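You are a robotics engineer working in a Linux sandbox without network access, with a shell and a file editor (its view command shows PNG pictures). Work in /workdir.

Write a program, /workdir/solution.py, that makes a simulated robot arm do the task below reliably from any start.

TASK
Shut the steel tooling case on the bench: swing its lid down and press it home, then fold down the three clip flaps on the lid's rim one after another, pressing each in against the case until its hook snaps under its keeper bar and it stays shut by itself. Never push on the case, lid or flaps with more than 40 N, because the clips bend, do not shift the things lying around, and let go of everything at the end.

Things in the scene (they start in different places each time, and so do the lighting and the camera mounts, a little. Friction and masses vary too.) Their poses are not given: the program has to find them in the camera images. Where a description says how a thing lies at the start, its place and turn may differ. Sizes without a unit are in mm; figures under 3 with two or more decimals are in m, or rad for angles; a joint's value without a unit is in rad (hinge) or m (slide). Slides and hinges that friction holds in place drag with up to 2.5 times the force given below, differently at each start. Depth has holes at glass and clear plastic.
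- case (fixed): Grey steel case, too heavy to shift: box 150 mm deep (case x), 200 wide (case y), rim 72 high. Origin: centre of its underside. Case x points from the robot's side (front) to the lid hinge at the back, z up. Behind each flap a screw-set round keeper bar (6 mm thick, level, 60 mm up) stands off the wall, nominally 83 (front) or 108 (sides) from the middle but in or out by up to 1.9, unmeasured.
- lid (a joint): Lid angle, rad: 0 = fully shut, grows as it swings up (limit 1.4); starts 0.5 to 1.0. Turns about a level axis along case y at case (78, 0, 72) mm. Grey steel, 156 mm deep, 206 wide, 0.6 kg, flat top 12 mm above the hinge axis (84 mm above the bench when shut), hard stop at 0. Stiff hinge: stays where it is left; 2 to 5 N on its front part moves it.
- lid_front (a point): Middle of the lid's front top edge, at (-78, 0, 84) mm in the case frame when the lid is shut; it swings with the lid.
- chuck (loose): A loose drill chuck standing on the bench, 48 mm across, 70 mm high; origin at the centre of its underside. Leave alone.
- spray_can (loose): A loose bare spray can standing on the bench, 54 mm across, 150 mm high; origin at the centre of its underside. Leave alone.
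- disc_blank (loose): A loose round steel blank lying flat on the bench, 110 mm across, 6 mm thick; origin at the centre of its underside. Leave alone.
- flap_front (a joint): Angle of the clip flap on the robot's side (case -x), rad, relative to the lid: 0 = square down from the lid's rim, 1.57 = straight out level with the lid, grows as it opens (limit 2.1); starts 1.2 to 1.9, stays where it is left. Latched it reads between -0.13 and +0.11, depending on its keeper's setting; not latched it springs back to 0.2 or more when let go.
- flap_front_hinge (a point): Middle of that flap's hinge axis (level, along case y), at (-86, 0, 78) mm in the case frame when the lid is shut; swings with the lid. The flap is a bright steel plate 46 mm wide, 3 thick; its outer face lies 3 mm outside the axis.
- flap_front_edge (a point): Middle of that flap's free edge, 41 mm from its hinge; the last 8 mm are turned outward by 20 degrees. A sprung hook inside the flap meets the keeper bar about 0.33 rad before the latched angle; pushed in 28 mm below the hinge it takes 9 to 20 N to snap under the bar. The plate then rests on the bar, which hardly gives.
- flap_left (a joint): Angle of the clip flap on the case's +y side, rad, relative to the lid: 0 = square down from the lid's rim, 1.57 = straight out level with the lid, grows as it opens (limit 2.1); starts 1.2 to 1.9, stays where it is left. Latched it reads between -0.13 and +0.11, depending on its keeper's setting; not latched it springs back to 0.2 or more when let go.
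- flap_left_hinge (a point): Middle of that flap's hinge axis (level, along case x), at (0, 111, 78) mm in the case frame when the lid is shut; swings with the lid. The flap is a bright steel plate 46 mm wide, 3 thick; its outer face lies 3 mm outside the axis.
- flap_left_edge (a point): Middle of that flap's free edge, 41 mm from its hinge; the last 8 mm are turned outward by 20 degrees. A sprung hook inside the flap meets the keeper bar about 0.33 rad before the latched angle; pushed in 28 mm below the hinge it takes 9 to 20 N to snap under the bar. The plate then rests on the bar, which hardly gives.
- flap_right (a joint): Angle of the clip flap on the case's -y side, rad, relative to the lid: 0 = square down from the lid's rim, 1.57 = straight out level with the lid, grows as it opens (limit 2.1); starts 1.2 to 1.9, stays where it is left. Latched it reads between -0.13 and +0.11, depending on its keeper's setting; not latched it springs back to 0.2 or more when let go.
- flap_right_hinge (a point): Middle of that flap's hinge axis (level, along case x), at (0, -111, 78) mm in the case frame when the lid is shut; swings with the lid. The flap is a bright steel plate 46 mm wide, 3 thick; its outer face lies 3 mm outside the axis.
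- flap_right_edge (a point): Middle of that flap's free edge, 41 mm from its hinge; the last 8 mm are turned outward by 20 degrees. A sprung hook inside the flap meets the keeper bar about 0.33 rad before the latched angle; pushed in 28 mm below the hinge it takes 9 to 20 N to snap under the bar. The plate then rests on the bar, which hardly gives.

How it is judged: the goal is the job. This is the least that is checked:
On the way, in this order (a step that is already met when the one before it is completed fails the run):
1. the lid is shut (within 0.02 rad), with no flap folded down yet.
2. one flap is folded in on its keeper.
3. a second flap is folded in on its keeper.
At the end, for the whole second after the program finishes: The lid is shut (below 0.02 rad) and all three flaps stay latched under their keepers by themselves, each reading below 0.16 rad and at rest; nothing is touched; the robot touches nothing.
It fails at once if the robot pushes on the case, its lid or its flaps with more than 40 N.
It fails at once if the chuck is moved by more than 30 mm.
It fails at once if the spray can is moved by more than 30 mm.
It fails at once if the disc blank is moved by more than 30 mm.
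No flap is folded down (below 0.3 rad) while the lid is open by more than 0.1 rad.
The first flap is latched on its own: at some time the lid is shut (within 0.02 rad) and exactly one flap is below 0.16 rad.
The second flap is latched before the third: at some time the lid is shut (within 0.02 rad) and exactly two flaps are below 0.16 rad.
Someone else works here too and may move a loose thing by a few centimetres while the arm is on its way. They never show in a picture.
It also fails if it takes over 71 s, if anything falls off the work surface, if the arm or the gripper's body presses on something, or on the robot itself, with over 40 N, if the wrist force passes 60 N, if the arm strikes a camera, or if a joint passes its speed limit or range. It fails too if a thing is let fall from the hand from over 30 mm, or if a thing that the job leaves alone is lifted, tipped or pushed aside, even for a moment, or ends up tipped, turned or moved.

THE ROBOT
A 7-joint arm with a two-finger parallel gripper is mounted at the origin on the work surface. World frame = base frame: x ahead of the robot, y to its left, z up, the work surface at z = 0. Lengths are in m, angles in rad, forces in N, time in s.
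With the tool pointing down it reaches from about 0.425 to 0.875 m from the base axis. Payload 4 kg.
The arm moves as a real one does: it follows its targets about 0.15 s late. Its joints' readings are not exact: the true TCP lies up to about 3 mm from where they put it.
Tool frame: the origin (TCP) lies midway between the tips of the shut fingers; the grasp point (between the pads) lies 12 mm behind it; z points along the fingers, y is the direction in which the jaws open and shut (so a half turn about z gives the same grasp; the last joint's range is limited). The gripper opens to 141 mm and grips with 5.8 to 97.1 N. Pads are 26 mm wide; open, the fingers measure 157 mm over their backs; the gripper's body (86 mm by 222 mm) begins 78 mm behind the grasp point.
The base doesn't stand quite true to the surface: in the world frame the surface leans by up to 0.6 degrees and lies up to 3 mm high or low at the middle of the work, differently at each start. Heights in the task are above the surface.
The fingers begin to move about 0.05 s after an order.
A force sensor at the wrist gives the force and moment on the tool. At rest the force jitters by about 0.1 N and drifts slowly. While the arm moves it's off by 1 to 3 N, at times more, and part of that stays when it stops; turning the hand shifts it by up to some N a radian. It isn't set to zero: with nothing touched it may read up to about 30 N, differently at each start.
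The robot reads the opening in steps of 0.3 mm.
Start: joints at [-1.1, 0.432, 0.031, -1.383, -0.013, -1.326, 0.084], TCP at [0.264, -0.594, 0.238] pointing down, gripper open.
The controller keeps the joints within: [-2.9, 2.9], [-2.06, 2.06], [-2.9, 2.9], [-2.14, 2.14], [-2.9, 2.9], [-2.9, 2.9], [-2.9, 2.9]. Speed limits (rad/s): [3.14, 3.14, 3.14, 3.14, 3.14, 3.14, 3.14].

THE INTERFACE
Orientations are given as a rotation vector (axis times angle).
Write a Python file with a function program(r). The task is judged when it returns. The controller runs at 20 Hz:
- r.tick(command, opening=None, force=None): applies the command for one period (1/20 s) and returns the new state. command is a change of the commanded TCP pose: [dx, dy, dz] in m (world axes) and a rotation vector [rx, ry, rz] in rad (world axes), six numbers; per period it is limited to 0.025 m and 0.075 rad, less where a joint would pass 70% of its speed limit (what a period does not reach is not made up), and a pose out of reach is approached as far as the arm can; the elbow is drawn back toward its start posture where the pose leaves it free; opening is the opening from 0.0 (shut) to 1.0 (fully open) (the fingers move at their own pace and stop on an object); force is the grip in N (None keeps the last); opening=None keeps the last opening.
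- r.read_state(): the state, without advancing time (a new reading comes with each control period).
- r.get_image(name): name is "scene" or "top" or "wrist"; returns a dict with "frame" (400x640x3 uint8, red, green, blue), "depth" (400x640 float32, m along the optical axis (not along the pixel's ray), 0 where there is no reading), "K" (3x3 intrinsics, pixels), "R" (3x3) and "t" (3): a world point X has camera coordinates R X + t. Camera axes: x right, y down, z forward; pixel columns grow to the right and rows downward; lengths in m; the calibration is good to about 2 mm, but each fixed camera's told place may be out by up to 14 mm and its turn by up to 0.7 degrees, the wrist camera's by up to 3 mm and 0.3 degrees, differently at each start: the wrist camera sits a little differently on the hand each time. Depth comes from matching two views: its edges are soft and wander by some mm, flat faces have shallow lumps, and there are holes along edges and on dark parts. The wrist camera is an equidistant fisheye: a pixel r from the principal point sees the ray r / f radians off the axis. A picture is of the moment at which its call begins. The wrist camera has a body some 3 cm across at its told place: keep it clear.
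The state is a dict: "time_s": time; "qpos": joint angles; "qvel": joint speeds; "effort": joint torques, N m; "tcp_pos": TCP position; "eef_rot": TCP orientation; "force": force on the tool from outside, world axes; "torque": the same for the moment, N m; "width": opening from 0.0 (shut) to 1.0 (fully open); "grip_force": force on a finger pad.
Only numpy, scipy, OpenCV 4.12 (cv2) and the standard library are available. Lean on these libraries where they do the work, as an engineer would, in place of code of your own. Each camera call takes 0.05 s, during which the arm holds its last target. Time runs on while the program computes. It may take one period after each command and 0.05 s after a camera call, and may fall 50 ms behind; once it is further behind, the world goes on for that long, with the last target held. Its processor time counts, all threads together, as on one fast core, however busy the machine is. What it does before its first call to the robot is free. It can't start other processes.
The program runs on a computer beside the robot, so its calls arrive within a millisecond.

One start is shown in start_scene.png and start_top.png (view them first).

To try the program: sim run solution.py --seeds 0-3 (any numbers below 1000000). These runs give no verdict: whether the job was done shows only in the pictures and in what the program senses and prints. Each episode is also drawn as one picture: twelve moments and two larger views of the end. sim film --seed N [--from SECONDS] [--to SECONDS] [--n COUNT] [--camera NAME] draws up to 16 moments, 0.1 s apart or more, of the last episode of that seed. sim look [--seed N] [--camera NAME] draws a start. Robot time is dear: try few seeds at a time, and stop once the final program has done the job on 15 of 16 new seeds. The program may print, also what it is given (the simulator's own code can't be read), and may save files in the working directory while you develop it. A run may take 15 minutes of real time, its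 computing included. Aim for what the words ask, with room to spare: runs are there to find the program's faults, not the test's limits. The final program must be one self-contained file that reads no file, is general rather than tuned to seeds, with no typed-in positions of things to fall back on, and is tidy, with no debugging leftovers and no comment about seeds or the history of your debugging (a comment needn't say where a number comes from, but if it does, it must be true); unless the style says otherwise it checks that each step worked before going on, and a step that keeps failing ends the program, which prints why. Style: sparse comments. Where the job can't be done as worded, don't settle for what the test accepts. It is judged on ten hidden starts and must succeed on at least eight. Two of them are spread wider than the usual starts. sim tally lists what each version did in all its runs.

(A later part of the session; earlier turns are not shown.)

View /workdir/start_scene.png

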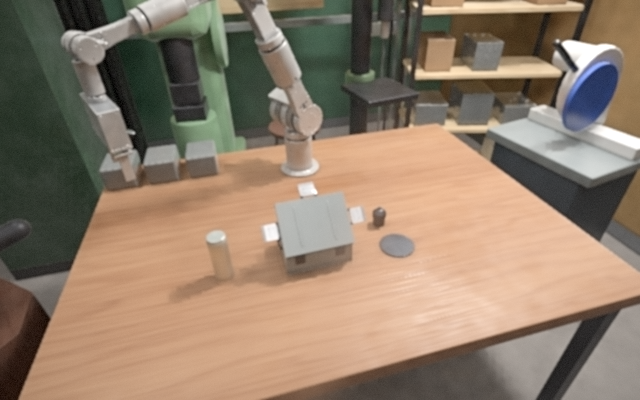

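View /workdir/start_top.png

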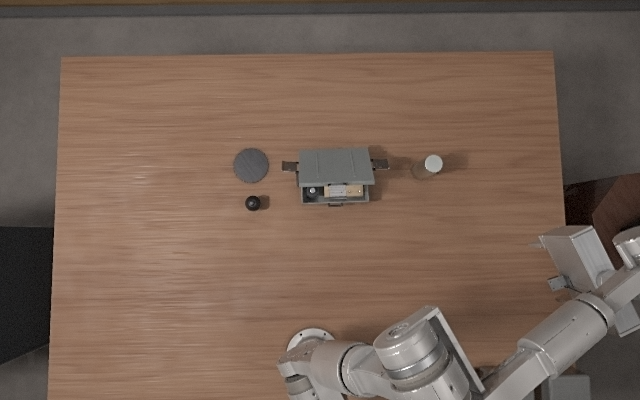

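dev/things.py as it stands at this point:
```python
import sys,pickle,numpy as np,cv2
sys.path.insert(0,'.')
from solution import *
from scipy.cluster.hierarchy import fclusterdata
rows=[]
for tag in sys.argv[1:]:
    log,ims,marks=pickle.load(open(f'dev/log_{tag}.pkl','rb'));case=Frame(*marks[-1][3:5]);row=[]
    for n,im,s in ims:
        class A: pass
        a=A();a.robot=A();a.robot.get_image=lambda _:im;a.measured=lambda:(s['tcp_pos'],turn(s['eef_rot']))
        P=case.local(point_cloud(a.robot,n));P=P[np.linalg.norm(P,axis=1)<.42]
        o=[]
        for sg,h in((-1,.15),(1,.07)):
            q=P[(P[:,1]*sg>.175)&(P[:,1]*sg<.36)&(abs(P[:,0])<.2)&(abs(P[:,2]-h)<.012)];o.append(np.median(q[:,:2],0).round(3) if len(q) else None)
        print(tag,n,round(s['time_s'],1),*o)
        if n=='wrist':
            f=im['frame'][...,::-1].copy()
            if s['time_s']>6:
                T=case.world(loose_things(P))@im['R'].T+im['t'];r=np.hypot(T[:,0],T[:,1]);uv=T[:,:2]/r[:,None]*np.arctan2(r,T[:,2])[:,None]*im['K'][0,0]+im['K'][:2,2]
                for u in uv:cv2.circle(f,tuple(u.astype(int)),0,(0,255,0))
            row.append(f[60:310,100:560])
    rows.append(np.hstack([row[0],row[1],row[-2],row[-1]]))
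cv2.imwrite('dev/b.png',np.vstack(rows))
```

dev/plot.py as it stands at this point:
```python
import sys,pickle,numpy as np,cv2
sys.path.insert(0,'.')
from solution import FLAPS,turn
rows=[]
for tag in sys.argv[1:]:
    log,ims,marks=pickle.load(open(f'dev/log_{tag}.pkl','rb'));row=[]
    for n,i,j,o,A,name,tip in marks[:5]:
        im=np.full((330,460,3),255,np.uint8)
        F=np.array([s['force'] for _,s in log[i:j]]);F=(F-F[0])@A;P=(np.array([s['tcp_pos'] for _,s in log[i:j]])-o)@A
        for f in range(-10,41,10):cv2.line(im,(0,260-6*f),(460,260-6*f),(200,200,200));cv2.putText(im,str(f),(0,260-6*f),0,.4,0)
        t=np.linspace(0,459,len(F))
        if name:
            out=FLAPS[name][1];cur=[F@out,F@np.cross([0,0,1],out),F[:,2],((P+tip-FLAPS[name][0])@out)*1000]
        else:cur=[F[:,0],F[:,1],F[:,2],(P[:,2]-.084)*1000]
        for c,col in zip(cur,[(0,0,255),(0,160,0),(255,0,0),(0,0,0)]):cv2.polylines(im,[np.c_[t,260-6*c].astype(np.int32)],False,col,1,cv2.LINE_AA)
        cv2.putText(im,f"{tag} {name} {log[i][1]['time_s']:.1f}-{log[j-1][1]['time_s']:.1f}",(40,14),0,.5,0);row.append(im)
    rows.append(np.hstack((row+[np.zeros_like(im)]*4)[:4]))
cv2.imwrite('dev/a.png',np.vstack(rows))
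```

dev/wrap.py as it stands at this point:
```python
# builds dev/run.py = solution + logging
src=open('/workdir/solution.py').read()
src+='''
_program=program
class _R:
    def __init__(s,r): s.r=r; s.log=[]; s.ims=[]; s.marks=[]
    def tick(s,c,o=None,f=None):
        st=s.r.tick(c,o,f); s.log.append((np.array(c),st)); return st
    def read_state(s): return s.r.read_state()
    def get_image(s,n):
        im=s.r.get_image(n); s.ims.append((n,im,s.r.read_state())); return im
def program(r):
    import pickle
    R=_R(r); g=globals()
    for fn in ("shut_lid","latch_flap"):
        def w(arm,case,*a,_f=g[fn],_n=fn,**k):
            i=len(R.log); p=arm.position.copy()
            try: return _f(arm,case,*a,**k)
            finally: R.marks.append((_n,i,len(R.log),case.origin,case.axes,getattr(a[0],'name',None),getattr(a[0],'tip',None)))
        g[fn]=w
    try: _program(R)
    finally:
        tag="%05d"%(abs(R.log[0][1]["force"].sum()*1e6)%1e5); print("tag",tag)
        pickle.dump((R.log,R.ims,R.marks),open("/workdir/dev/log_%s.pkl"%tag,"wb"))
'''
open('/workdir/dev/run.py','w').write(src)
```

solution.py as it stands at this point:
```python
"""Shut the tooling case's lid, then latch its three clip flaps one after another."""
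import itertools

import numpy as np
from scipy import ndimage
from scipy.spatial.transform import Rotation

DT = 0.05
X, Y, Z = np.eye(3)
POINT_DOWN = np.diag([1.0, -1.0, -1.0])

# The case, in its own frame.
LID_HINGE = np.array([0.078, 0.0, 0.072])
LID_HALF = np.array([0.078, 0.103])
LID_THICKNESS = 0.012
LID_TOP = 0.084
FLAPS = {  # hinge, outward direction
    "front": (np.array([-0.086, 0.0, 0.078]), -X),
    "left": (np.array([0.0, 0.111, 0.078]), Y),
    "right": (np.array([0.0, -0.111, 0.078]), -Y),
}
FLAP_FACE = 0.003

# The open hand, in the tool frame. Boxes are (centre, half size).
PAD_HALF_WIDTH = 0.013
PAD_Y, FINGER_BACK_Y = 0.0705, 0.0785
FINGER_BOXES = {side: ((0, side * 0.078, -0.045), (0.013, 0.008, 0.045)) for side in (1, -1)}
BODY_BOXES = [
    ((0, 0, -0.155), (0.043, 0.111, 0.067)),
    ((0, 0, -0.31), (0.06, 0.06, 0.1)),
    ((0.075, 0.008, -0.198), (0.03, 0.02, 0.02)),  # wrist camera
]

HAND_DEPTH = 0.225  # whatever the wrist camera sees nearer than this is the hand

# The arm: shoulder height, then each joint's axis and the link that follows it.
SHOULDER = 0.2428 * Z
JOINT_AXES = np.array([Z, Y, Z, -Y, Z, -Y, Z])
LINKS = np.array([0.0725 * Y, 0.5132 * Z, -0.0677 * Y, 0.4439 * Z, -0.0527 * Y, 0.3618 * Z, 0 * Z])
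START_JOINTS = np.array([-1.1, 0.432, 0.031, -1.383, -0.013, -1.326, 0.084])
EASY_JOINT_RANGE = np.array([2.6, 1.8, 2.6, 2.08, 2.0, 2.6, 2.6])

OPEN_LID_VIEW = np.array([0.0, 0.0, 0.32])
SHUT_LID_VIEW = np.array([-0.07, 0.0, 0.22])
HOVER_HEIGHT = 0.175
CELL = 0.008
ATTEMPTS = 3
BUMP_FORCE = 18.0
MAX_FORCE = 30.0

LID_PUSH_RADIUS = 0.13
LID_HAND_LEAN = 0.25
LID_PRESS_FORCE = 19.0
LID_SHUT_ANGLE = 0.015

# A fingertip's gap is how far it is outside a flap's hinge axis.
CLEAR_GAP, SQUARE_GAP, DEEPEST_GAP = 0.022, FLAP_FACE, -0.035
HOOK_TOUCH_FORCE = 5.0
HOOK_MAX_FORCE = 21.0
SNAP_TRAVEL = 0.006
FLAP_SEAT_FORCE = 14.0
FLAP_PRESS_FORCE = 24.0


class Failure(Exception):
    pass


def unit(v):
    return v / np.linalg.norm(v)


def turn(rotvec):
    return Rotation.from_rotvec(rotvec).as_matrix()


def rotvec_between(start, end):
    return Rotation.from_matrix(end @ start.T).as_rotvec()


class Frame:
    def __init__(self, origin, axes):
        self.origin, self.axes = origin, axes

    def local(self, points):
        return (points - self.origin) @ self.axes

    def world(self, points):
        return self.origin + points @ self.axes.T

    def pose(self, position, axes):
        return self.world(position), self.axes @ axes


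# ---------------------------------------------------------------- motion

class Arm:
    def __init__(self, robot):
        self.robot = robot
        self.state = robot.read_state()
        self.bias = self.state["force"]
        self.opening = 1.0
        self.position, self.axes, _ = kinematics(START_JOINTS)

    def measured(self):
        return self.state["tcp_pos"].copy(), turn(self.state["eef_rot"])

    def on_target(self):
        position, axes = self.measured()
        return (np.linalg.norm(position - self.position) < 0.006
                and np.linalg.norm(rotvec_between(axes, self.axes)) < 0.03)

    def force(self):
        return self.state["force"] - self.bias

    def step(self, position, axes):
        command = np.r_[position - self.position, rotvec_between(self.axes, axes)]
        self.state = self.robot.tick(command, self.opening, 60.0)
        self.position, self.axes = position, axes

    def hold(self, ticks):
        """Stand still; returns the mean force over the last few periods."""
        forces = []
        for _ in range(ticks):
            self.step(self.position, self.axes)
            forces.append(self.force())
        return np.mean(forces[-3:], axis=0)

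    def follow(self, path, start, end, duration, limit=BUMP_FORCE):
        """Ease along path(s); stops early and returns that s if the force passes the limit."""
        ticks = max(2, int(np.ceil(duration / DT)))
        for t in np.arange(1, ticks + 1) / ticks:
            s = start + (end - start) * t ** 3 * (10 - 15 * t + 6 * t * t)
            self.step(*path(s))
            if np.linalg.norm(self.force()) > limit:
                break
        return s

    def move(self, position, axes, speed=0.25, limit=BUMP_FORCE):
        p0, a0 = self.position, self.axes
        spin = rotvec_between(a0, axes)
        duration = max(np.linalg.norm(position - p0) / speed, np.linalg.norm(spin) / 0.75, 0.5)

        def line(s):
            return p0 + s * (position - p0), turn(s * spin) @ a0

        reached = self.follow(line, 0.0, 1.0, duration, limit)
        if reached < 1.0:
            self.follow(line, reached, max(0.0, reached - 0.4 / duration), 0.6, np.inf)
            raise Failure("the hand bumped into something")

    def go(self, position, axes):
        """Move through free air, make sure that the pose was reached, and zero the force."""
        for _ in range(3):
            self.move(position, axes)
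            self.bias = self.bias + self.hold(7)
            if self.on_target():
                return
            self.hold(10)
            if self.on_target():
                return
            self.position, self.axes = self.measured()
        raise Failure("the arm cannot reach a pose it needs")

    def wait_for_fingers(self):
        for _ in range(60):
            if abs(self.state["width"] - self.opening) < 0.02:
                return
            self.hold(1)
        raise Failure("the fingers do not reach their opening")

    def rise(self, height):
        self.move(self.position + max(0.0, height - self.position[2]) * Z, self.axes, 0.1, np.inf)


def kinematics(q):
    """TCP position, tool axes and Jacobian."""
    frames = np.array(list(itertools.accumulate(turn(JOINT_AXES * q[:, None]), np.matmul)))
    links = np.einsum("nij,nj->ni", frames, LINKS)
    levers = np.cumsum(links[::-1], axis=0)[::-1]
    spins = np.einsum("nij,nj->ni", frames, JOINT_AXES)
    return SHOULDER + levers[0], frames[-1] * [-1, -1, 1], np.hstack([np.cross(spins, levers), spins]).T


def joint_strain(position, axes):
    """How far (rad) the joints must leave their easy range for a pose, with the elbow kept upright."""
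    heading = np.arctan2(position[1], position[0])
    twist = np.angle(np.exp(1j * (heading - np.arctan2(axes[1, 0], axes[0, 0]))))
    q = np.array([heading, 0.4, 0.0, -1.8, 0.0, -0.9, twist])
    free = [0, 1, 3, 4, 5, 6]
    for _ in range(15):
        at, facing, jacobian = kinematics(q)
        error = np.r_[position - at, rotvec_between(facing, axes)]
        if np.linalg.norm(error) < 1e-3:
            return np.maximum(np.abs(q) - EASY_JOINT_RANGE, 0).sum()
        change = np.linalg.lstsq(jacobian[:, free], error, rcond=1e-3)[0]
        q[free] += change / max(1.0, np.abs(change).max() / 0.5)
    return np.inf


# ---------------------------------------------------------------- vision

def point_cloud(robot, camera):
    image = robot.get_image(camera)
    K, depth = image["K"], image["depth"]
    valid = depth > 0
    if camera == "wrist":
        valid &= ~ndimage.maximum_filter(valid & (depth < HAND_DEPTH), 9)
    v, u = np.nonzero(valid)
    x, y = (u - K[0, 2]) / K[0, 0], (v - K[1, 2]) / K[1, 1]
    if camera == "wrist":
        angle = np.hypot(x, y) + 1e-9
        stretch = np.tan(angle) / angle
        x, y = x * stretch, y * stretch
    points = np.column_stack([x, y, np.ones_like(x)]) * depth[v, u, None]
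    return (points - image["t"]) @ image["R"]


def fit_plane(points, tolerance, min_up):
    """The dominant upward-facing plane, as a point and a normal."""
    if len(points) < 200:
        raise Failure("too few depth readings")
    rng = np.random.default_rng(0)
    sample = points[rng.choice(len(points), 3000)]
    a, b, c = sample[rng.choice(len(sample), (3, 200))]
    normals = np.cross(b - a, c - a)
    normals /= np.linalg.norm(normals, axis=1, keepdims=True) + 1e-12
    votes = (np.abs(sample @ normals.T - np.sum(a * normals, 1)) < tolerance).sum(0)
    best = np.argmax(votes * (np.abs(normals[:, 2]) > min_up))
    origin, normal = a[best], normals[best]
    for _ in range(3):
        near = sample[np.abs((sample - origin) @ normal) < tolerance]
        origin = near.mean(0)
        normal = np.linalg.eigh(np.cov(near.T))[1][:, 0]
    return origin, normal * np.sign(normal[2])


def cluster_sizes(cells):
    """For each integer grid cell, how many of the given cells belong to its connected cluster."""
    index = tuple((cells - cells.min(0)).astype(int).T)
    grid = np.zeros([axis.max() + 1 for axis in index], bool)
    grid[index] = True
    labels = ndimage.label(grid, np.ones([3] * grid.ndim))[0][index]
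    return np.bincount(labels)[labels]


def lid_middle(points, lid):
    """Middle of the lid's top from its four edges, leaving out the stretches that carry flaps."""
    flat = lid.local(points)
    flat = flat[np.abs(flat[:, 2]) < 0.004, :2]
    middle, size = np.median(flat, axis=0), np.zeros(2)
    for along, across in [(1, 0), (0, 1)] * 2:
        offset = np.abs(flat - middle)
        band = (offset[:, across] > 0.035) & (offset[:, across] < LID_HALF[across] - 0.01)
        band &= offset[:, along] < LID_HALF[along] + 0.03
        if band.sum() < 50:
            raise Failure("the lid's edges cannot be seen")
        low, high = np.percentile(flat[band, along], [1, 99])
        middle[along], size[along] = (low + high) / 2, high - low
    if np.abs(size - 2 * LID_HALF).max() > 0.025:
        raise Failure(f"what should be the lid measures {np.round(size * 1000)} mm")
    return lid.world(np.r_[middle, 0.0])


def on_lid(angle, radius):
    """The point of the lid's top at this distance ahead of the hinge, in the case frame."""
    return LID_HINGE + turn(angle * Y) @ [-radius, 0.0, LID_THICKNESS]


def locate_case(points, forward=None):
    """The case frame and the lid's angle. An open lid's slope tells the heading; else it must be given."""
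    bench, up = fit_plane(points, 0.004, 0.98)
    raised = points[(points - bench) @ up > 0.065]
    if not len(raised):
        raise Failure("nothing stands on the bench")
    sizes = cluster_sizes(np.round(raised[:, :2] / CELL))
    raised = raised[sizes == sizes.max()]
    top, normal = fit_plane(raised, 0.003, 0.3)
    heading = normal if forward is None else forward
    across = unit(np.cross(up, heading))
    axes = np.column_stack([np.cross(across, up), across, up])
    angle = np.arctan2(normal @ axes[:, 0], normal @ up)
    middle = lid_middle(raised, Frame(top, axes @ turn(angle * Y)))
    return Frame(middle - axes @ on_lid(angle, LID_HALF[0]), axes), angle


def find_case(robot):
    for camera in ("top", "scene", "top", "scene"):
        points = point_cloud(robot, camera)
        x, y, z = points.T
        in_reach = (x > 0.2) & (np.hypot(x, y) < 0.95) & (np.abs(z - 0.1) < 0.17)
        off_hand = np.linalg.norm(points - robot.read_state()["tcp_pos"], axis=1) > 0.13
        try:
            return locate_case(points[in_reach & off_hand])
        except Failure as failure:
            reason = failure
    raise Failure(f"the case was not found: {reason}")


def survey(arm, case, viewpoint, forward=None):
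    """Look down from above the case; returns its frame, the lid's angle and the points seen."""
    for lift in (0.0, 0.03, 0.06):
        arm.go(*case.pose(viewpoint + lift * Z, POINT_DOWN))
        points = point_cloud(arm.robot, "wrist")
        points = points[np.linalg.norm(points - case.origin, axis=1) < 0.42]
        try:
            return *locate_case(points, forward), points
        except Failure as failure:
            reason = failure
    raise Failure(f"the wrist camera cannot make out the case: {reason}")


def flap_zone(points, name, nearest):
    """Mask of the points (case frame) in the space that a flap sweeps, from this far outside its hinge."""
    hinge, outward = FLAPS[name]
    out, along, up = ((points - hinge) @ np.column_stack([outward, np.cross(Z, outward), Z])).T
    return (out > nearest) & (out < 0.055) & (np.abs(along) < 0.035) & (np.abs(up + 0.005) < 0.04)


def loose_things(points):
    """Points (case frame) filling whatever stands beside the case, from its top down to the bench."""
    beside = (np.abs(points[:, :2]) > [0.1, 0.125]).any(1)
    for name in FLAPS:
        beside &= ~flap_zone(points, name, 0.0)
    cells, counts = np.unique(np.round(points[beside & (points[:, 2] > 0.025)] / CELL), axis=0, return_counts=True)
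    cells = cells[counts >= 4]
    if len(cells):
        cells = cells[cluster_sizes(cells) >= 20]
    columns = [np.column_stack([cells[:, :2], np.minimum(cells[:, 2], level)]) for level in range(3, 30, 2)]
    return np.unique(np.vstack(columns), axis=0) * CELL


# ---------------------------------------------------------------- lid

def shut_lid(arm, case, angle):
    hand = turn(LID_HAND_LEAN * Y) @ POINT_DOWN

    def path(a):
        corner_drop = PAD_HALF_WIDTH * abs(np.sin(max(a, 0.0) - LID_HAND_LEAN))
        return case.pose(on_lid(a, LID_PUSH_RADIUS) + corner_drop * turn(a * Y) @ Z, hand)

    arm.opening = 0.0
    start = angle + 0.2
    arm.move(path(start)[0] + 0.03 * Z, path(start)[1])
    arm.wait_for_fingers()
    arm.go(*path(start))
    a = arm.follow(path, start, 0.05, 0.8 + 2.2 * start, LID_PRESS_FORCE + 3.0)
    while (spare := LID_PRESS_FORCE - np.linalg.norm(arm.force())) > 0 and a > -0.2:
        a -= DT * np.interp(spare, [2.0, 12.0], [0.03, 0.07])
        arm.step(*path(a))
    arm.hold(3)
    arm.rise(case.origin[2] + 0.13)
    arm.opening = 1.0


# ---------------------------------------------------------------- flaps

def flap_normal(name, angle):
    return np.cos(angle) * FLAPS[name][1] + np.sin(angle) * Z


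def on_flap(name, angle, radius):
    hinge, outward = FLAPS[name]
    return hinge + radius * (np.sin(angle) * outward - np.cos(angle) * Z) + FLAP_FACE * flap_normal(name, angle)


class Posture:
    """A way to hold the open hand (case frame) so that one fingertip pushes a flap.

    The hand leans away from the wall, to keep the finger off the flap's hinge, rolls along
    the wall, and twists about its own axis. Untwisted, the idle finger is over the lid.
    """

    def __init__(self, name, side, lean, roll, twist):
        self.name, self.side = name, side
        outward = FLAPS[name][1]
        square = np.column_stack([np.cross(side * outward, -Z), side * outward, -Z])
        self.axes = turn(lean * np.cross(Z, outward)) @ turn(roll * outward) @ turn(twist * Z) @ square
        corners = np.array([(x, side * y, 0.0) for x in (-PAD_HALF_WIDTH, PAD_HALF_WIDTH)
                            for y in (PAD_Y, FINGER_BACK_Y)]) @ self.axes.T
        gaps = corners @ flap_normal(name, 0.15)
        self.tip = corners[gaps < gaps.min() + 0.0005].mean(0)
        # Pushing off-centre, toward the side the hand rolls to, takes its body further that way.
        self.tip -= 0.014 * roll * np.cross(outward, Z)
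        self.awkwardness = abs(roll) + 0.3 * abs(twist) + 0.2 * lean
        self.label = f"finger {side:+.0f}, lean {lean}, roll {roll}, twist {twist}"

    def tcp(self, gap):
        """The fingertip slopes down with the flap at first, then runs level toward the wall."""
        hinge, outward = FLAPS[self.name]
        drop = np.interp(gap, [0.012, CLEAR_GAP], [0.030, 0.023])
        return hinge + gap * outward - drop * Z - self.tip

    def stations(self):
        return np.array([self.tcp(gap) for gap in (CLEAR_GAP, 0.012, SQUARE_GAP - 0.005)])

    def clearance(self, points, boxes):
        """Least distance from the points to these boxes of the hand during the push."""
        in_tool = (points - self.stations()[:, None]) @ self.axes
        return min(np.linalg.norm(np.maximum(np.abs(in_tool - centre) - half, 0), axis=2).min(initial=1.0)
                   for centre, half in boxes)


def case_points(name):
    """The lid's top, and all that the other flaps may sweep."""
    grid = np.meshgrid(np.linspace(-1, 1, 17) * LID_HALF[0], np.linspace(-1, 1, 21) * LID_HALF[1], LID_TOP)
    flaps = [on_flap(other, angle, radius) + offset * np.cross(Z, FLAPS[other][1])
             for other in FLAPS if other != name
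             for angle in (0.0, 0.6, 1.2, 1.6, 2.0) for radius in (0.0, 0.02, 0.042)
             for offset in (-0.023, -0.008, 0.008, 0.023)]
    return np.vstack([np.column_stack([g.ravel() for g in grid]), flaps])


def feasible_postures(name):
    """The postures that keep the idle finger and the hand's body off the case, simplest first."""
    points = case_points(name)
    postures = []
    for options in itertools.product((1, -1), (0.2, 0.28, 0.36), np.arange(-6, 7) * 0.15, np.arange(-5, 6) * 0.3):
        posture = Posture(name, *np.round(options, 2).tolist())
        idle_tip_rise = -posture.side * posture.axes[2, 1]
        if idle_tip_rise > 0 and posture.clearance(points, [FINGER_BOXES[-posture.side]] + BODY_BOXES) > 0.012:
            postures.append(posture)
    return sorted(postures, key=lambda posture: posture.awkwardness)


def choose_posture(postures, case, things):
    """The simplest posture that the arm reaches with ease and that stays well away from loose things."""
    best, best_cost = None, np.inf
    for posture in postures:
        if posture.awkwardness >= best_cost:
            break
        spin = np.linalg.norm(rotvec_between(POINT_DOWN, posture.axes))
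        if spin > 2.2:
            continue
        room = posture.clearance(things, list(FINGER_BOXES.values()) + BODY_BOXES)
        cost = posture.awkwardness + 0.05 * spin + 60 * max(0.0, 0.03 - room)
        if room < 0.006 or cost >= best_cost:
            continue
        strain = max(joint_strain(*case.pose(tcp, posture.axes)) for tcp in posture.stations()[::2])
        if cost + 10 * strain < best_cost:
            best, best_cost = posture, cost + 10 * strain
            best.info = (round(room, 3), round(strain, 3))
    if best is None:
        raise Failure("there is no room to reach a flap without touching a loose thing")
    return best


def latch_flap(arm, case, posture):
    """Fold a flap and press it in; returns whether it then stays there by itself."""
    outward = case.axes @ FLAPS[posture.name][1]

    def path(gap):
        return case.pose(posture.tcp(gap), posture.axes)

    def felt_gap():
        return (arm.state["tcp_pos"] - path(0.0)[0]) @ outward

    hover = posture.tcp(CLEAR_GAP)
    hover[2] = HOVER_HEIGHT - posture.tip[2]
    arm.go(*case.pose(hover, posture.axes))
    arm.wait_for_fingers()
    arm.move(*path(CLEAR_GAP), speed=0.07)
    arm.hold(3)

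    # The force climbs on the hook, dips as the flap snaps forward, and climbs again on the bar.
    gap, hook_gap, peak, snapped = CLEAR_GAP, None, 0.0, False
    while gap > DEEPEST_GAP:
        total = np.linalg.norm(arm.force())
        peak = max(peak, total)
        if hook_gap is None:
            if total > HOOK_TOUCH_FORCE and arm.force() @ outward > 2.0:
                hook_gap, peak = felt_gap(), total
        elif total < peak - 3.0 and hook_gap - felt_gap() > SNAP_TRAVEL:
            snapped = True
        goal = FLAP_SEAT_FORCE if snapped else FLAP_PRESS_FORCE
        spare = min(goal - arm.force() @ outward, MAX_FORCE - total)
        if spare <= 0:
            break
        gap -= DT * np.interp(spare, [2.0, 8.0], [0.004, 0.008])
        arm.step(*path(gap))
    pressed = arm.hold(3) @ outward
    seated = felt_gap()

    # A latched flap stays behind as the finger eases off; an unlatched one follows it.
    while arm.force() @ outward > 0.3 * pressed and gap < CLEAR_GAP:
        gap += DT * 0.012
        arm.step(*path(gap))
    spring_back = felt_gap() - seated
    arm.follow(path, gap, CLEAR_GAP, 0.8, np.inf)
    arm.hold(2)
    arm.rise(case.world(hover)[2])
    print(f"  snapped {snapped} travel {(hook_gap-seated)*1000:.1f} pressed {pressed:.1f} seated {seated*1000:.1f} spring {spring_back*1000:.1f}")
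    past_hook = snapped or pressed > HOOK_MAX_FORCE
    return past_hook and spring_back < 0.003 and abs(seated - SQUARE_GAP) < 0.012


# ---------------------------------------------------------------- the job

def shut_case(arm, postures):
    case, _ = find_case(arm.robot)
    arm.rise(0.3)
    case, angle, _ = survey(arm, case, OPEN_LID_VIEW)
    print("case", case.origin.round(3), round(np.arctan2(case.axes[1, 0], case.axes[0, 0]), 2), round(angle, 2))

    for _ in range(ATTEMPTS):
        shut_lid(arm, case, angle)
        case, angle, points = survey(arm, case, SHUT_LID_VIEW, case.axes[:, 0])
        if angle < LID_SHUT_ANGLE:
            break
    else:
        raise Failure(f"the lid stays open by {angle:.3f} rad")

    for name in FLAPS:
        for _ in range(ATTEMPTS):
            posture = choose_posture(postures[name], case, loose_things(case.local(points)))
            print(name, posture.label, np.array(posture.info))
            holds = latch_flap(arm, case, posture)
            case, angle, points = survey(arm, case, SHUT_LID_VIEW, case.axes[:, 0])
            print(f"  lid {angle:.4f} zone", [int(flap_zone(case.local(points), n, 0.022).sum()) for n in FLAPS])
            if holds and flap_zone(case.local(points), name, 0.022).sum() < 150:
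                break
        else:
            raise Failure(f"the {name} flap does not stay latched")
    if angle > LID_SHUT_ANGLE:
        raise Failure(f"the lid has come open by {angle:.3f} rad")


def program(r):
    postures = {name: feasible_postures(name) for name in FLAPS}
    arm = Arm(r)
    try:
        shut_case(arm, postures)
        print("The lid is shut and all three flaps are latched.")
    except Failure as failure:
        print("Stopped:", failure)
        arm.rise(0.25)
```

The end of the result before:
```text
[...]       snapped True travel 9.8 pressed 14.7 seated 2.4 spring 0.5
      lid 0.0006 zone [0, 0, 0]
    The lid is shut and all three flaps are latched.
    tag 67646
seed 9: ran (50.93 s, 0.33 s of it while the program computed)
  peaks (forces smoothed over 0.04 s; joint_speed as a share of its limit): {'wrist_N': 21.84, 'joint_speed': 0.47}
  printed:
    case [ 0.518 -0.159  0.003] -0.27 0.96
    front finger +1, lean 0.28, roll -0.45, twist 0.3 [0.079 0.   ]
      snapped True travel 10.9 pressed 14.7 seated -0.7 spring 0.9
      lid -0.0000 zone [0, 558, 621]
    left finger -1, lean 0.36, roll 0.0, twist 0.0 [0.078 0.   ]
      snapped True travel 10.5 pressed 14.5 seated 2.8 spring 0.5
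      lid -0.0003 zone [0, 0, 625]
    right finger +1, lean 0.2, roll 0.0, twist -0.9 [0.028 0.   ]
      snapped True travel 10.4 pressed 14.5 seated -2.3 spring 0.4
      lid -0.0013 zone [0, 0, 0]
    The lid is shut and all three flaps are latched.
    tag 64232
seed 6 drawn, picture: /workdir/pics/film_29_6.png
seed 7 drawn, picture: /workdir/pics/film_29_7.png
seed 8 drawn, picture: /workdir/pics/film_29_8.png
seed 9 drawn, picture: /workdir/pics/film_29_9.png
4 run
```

```bash
cd /workdir; cat > dev/trk.py <<'E'
import pickle,sys,numpy as np
sys.path.insert(0,'.')
from solution import *
for tag in sys.argv[1:]:
    log,ims,m=pickle.load(open(f'dev/log_{tag}.pkl','rb'))
    C=np.array([l[0] for l in log]);c=np.cumsum(C[:,:3],0)+kinematics(START_JOINTS)[0];S=[l[1] for l in log]
    P=np.array([s['tcp_pos'] for s in S]);Q=np.array([s['qpos'] for s in S]);V=abs(np.array([s['qvel'] for s in S]));F=np.array([s['force'] for s in S])
    k,j=np.unravel_index(V.argmax(),V.shape)
    fast=np.linalg.norm(C[:,3:],axis=1)+np.linalg.norm(C[:,:3],axis=1)*5>1e-3;fast&=P[:,2]>.17;fast[:int(m[0][2])]&=np.arange(m[0][2])<m[0][1]+25
    print(tag,'vmax %.2f j%d t%.1f'%(V.max(),j+1,S[k]['time_s']),'|q|max',abs(Q).max(0).round(2),'q6 nearest0 %.2f'%Q[:,5].max(),'end err',((P-c)[-1]*1000).round(1),'free F %.1f'%np.linalg.norm(F[fast]-F[0],axis=1).max(),'cmd max',np.linalg.norm(C[:,:3],axis=1).max().round(3),np.linalg.norm(C[:,3:],axis=1).max().round(3))
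E
python3 dev/trk.py 39925 22255 72645 67646 64232; python3 dev/things.py 22255 72645 67646 64232; sim film --seed 9 --from 37 --to 48 --n 8
```

View /workdir/pics/film_29_8.png

```text
39925 vmax 1.70 j7 t34.7 |q|max [1.11 0.51 0.39 2.06 0.73 1.56 0.63] q6 nearest0 -0.83 end err [-0.2  0.2  1. ] free F 9.8 cmd max 0.023 0.069
22255 vmax 1.77 j7 t27.0 |q|max [1.11 0.63 0.4  2.05 0.42 1.53 1.04] q6 nearest0 -0.51 end err [-0.1  0.1  0.5] free F 12.7 cmd max 0.023 0.07
72645 vmax 2.11 j7 t47.5 |q|max [1.11 0.59 0.48 2.01 0.53 1.47 1.02] q6 nearest0 -0.92 end err [-1.8  1.5  0.2] free F 11.2 cmd max 0.023 0.07
67646 vmax 1.91 j7 t37.6 |q|max [1.11 0.43 0.42 2.06 0.83 1.5  0.68] q6 nearest0 -0.93 end err [-0.8  3.3  1.2] free F 10.8 cmd max 0.023 0.07
64232 vmax 1.48 j7 t25.6 |q|max [1.11 0.57 0.3  2.05 0.78 1.58 0.65] q6 nearest0 -0.81 end err [-0.7 -0.1  0.4] free F 8.8 cmd max 0.023 0.07
22255 top 0.1 [-0.02  -0.272] [-0.083  0.233]
22255 wrist 4.2 [-0.012 -0.268] [-0.077  0.239]
22255 wrist 12.1 [-0.012 -0.265] [-0.078  0.237]
22255 wrist 26.6 [-0.013 -0.266] [-0.077  0.237]
22255 wrist 37.4 [-0.012 -0.266] [-0.077  0.238]
22255 wrist 48.9 [-0.012 -0.266] [-0.078  0.238]
72645 top 0.1 [-0.059 -0.279] [-0.052  0.251]
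72645 wrist 4.3 [-0.055 -0.268] [-0.053  0.257]
72645 wrist 12.4 [-0.056 -0.265] [-0.053  0.258]
72645 wrist 25.8 [-0.055 -0.265] [-0.054  0.258]
72645 wrist 36.6 [-0.055 -0.264] [-0.053  0.259]
72645 wrist 48.0 [-0.055 -0.264] [-0.054  0.259]
67646 top 0.1 [ 0.013 -0.278] [-0.07   0.244]
67646 wrist 4.0 [ 0.02  -0.267] [-0.071  0.25 ]
67646 wrist 12.2 [ 0.019 -0.264] [-0.071  0.25 ]
67646 wrist 26.4 [ 0.02  -0.265] [-0.071  0.25 ]
67646 wrist 37.2 [ 0.019 -0.264] [-0.072  0.25 ]
67646 wrist 47.8 [ 0.019 -0.264] [-0.072  0.251]
64232 top 0.1 [-0.043 -0.23 ] [-0.063  0.271]
64232 wrist 3.2 [-0.046 -0.241] [-0.07   0.254]
64232 wrist 11.7 [-0.048 -0.237] [-0.072  0.254]
64232 wrist 25.2 [-0.048 -0.237] [-0.072  0.255]
64232 wrist 36.1 [-0.047 -0.237] [-0.072  0.254]
64232 wrist 49.6 [-0.047 -0.238] [-0.072  0.255]
picture: /workdir/pics/part_0_9.png
```

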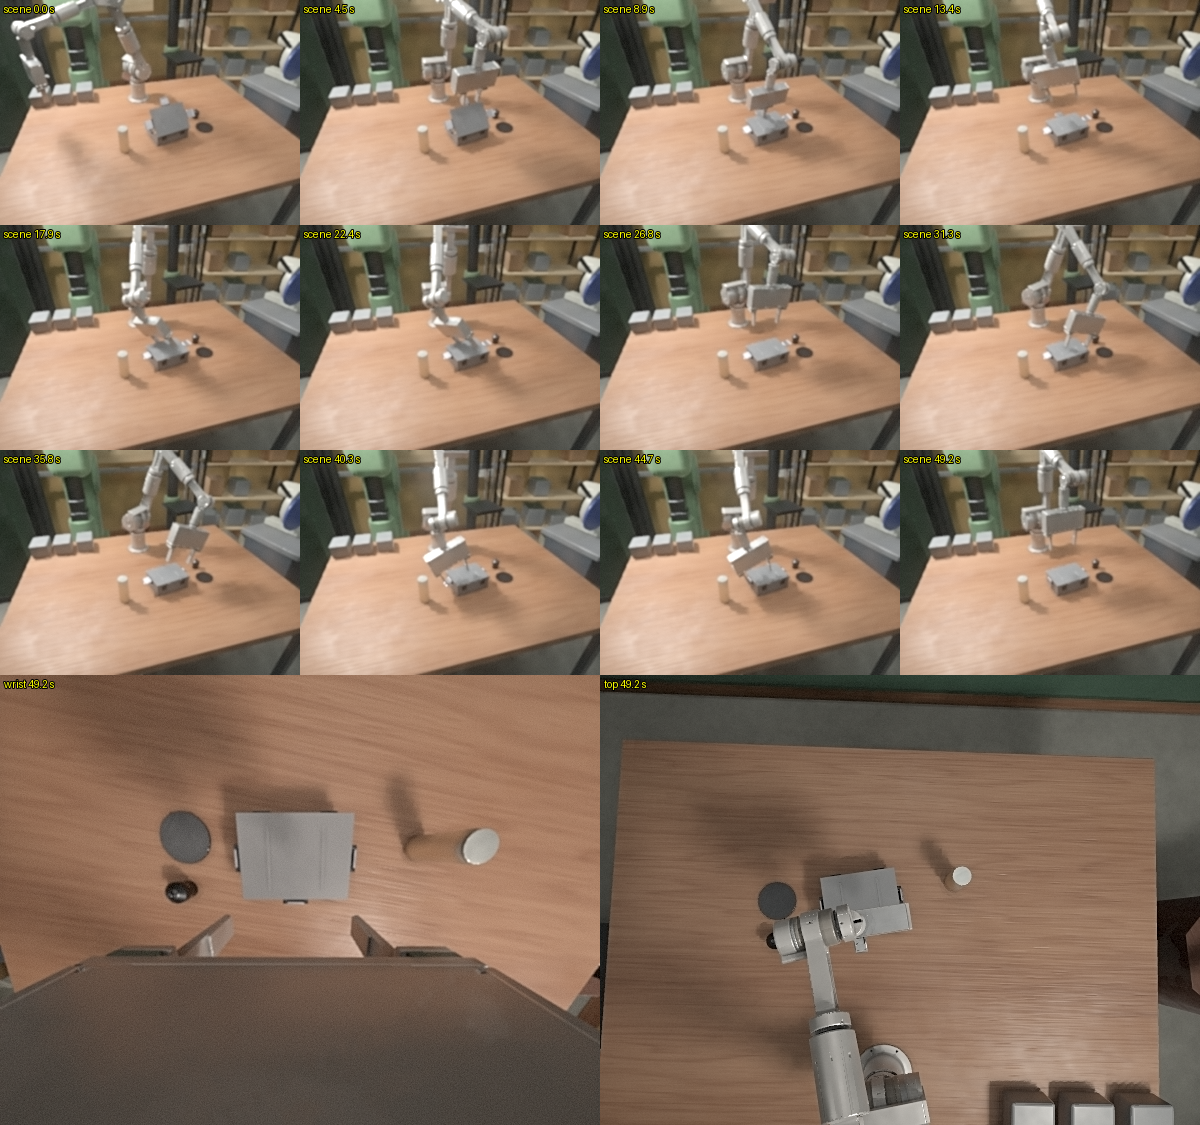

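```bash
cd /workdir; python3 - <<'E'
s=open('solution.py').read()
a="        duration = max(np.linalg.norm(position - p0) / speed, np.linalg.norm(spin) / 0.75, 0.5)\n"
assert a in s
s=s.replace(a,'''        distance, angle = np.linalg.norm(position - p0), np.linalg.norm(spin)
        gentle = np.sqrt(6.0 * max(distance, 0.4 * angle))
        duration = max(distance / speed, angle / 0.75, gentle, 0.3)
''')
open('solution.py','w').write(s)
E
python3 dev/wrap.py; python3 - <<'E'
s=open('/workdir/dev/run.py').read()
s=s.replace("posture = choose_posture(postures[name], case, loose_things(case.local(points)))",
'''fake=np.array([(.027*np.cos(a),-.195+.027*np.sin(a),z) for a in np.arange(0,6.28,.3) for z in np.linspace(.02,.15,8)])
            posture = choose_posture(postures[name], case, np.vstack([fake,loose_things(case.local(points))]))
            if name=="front":
                posture=next(p for p in postures[name] if p.side==1 and .13<joint_strain(*case.pose(p.tcp(CLEAR_GAP),p.axes))<.17);posture.info=[joint_strain(*case.pose(posture.tcp(CLEAR_GAP),posture.axes))]''')
open('/workdir/dev/stress.py','w').write(s)
E
sim run dev/stress.py --seeds 8 | tee dev/out.txt; T=$(grep -oP 'tag \K\d+' dev/out.txt); python3 dev/trk.py $T; python3 dev/plot.py $T
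```

View /workdir/dev/a.png

```text
seed 8: ran (51.82 s, 0.62 s of it while the program computed)
  peaks (forces smoothed over 0.04 s; joint_speed as a share of its limit): {'wrist_N': 23.58, 'joint_speed': 0.37}
  printed:
    case [0.482 0.073 0.004] 0.18 0.8
    front finger +1, lean 0.28, roll -0.3, twist 0.3 [0.15290626]
      snapped True travel 10.2 pressed 15.1 seated -2.9 spring 0.8
      lid -0.0006 zone [0, 617, 535]
    left finger -1, lean 0.36, roll 0.0, twist 0.0 [0.075 0.   ]
      snapped True travel 10.4 pressed 14.5 seated 1.9 spring 0.4
      lid -0.0004 zone [0, 0, 544]
    right finger +1, lean 0.36, roll -0.9, twist 0.0 [0.011 0.   ]
      snapped True travel 9.9 pressed 14.4 seated 3.0 spring 0.8
      lid -0.0003 zone [0, 0, 0]
    The lid is shut and all three flaps are latched.
    tag 14429
seed 8 drawn, picture: /workdir/pics/film_30_8.png
1 run
14429 vmax 1.15 j6 t38.8 |q|max [1.11 0.94 0.86 2.13 0.84 2.15 0.89] q6 nearest0 -0.73 end err [-0.5  0.3  0.4] free F 4.3 cmd max 0.023 0.067
```

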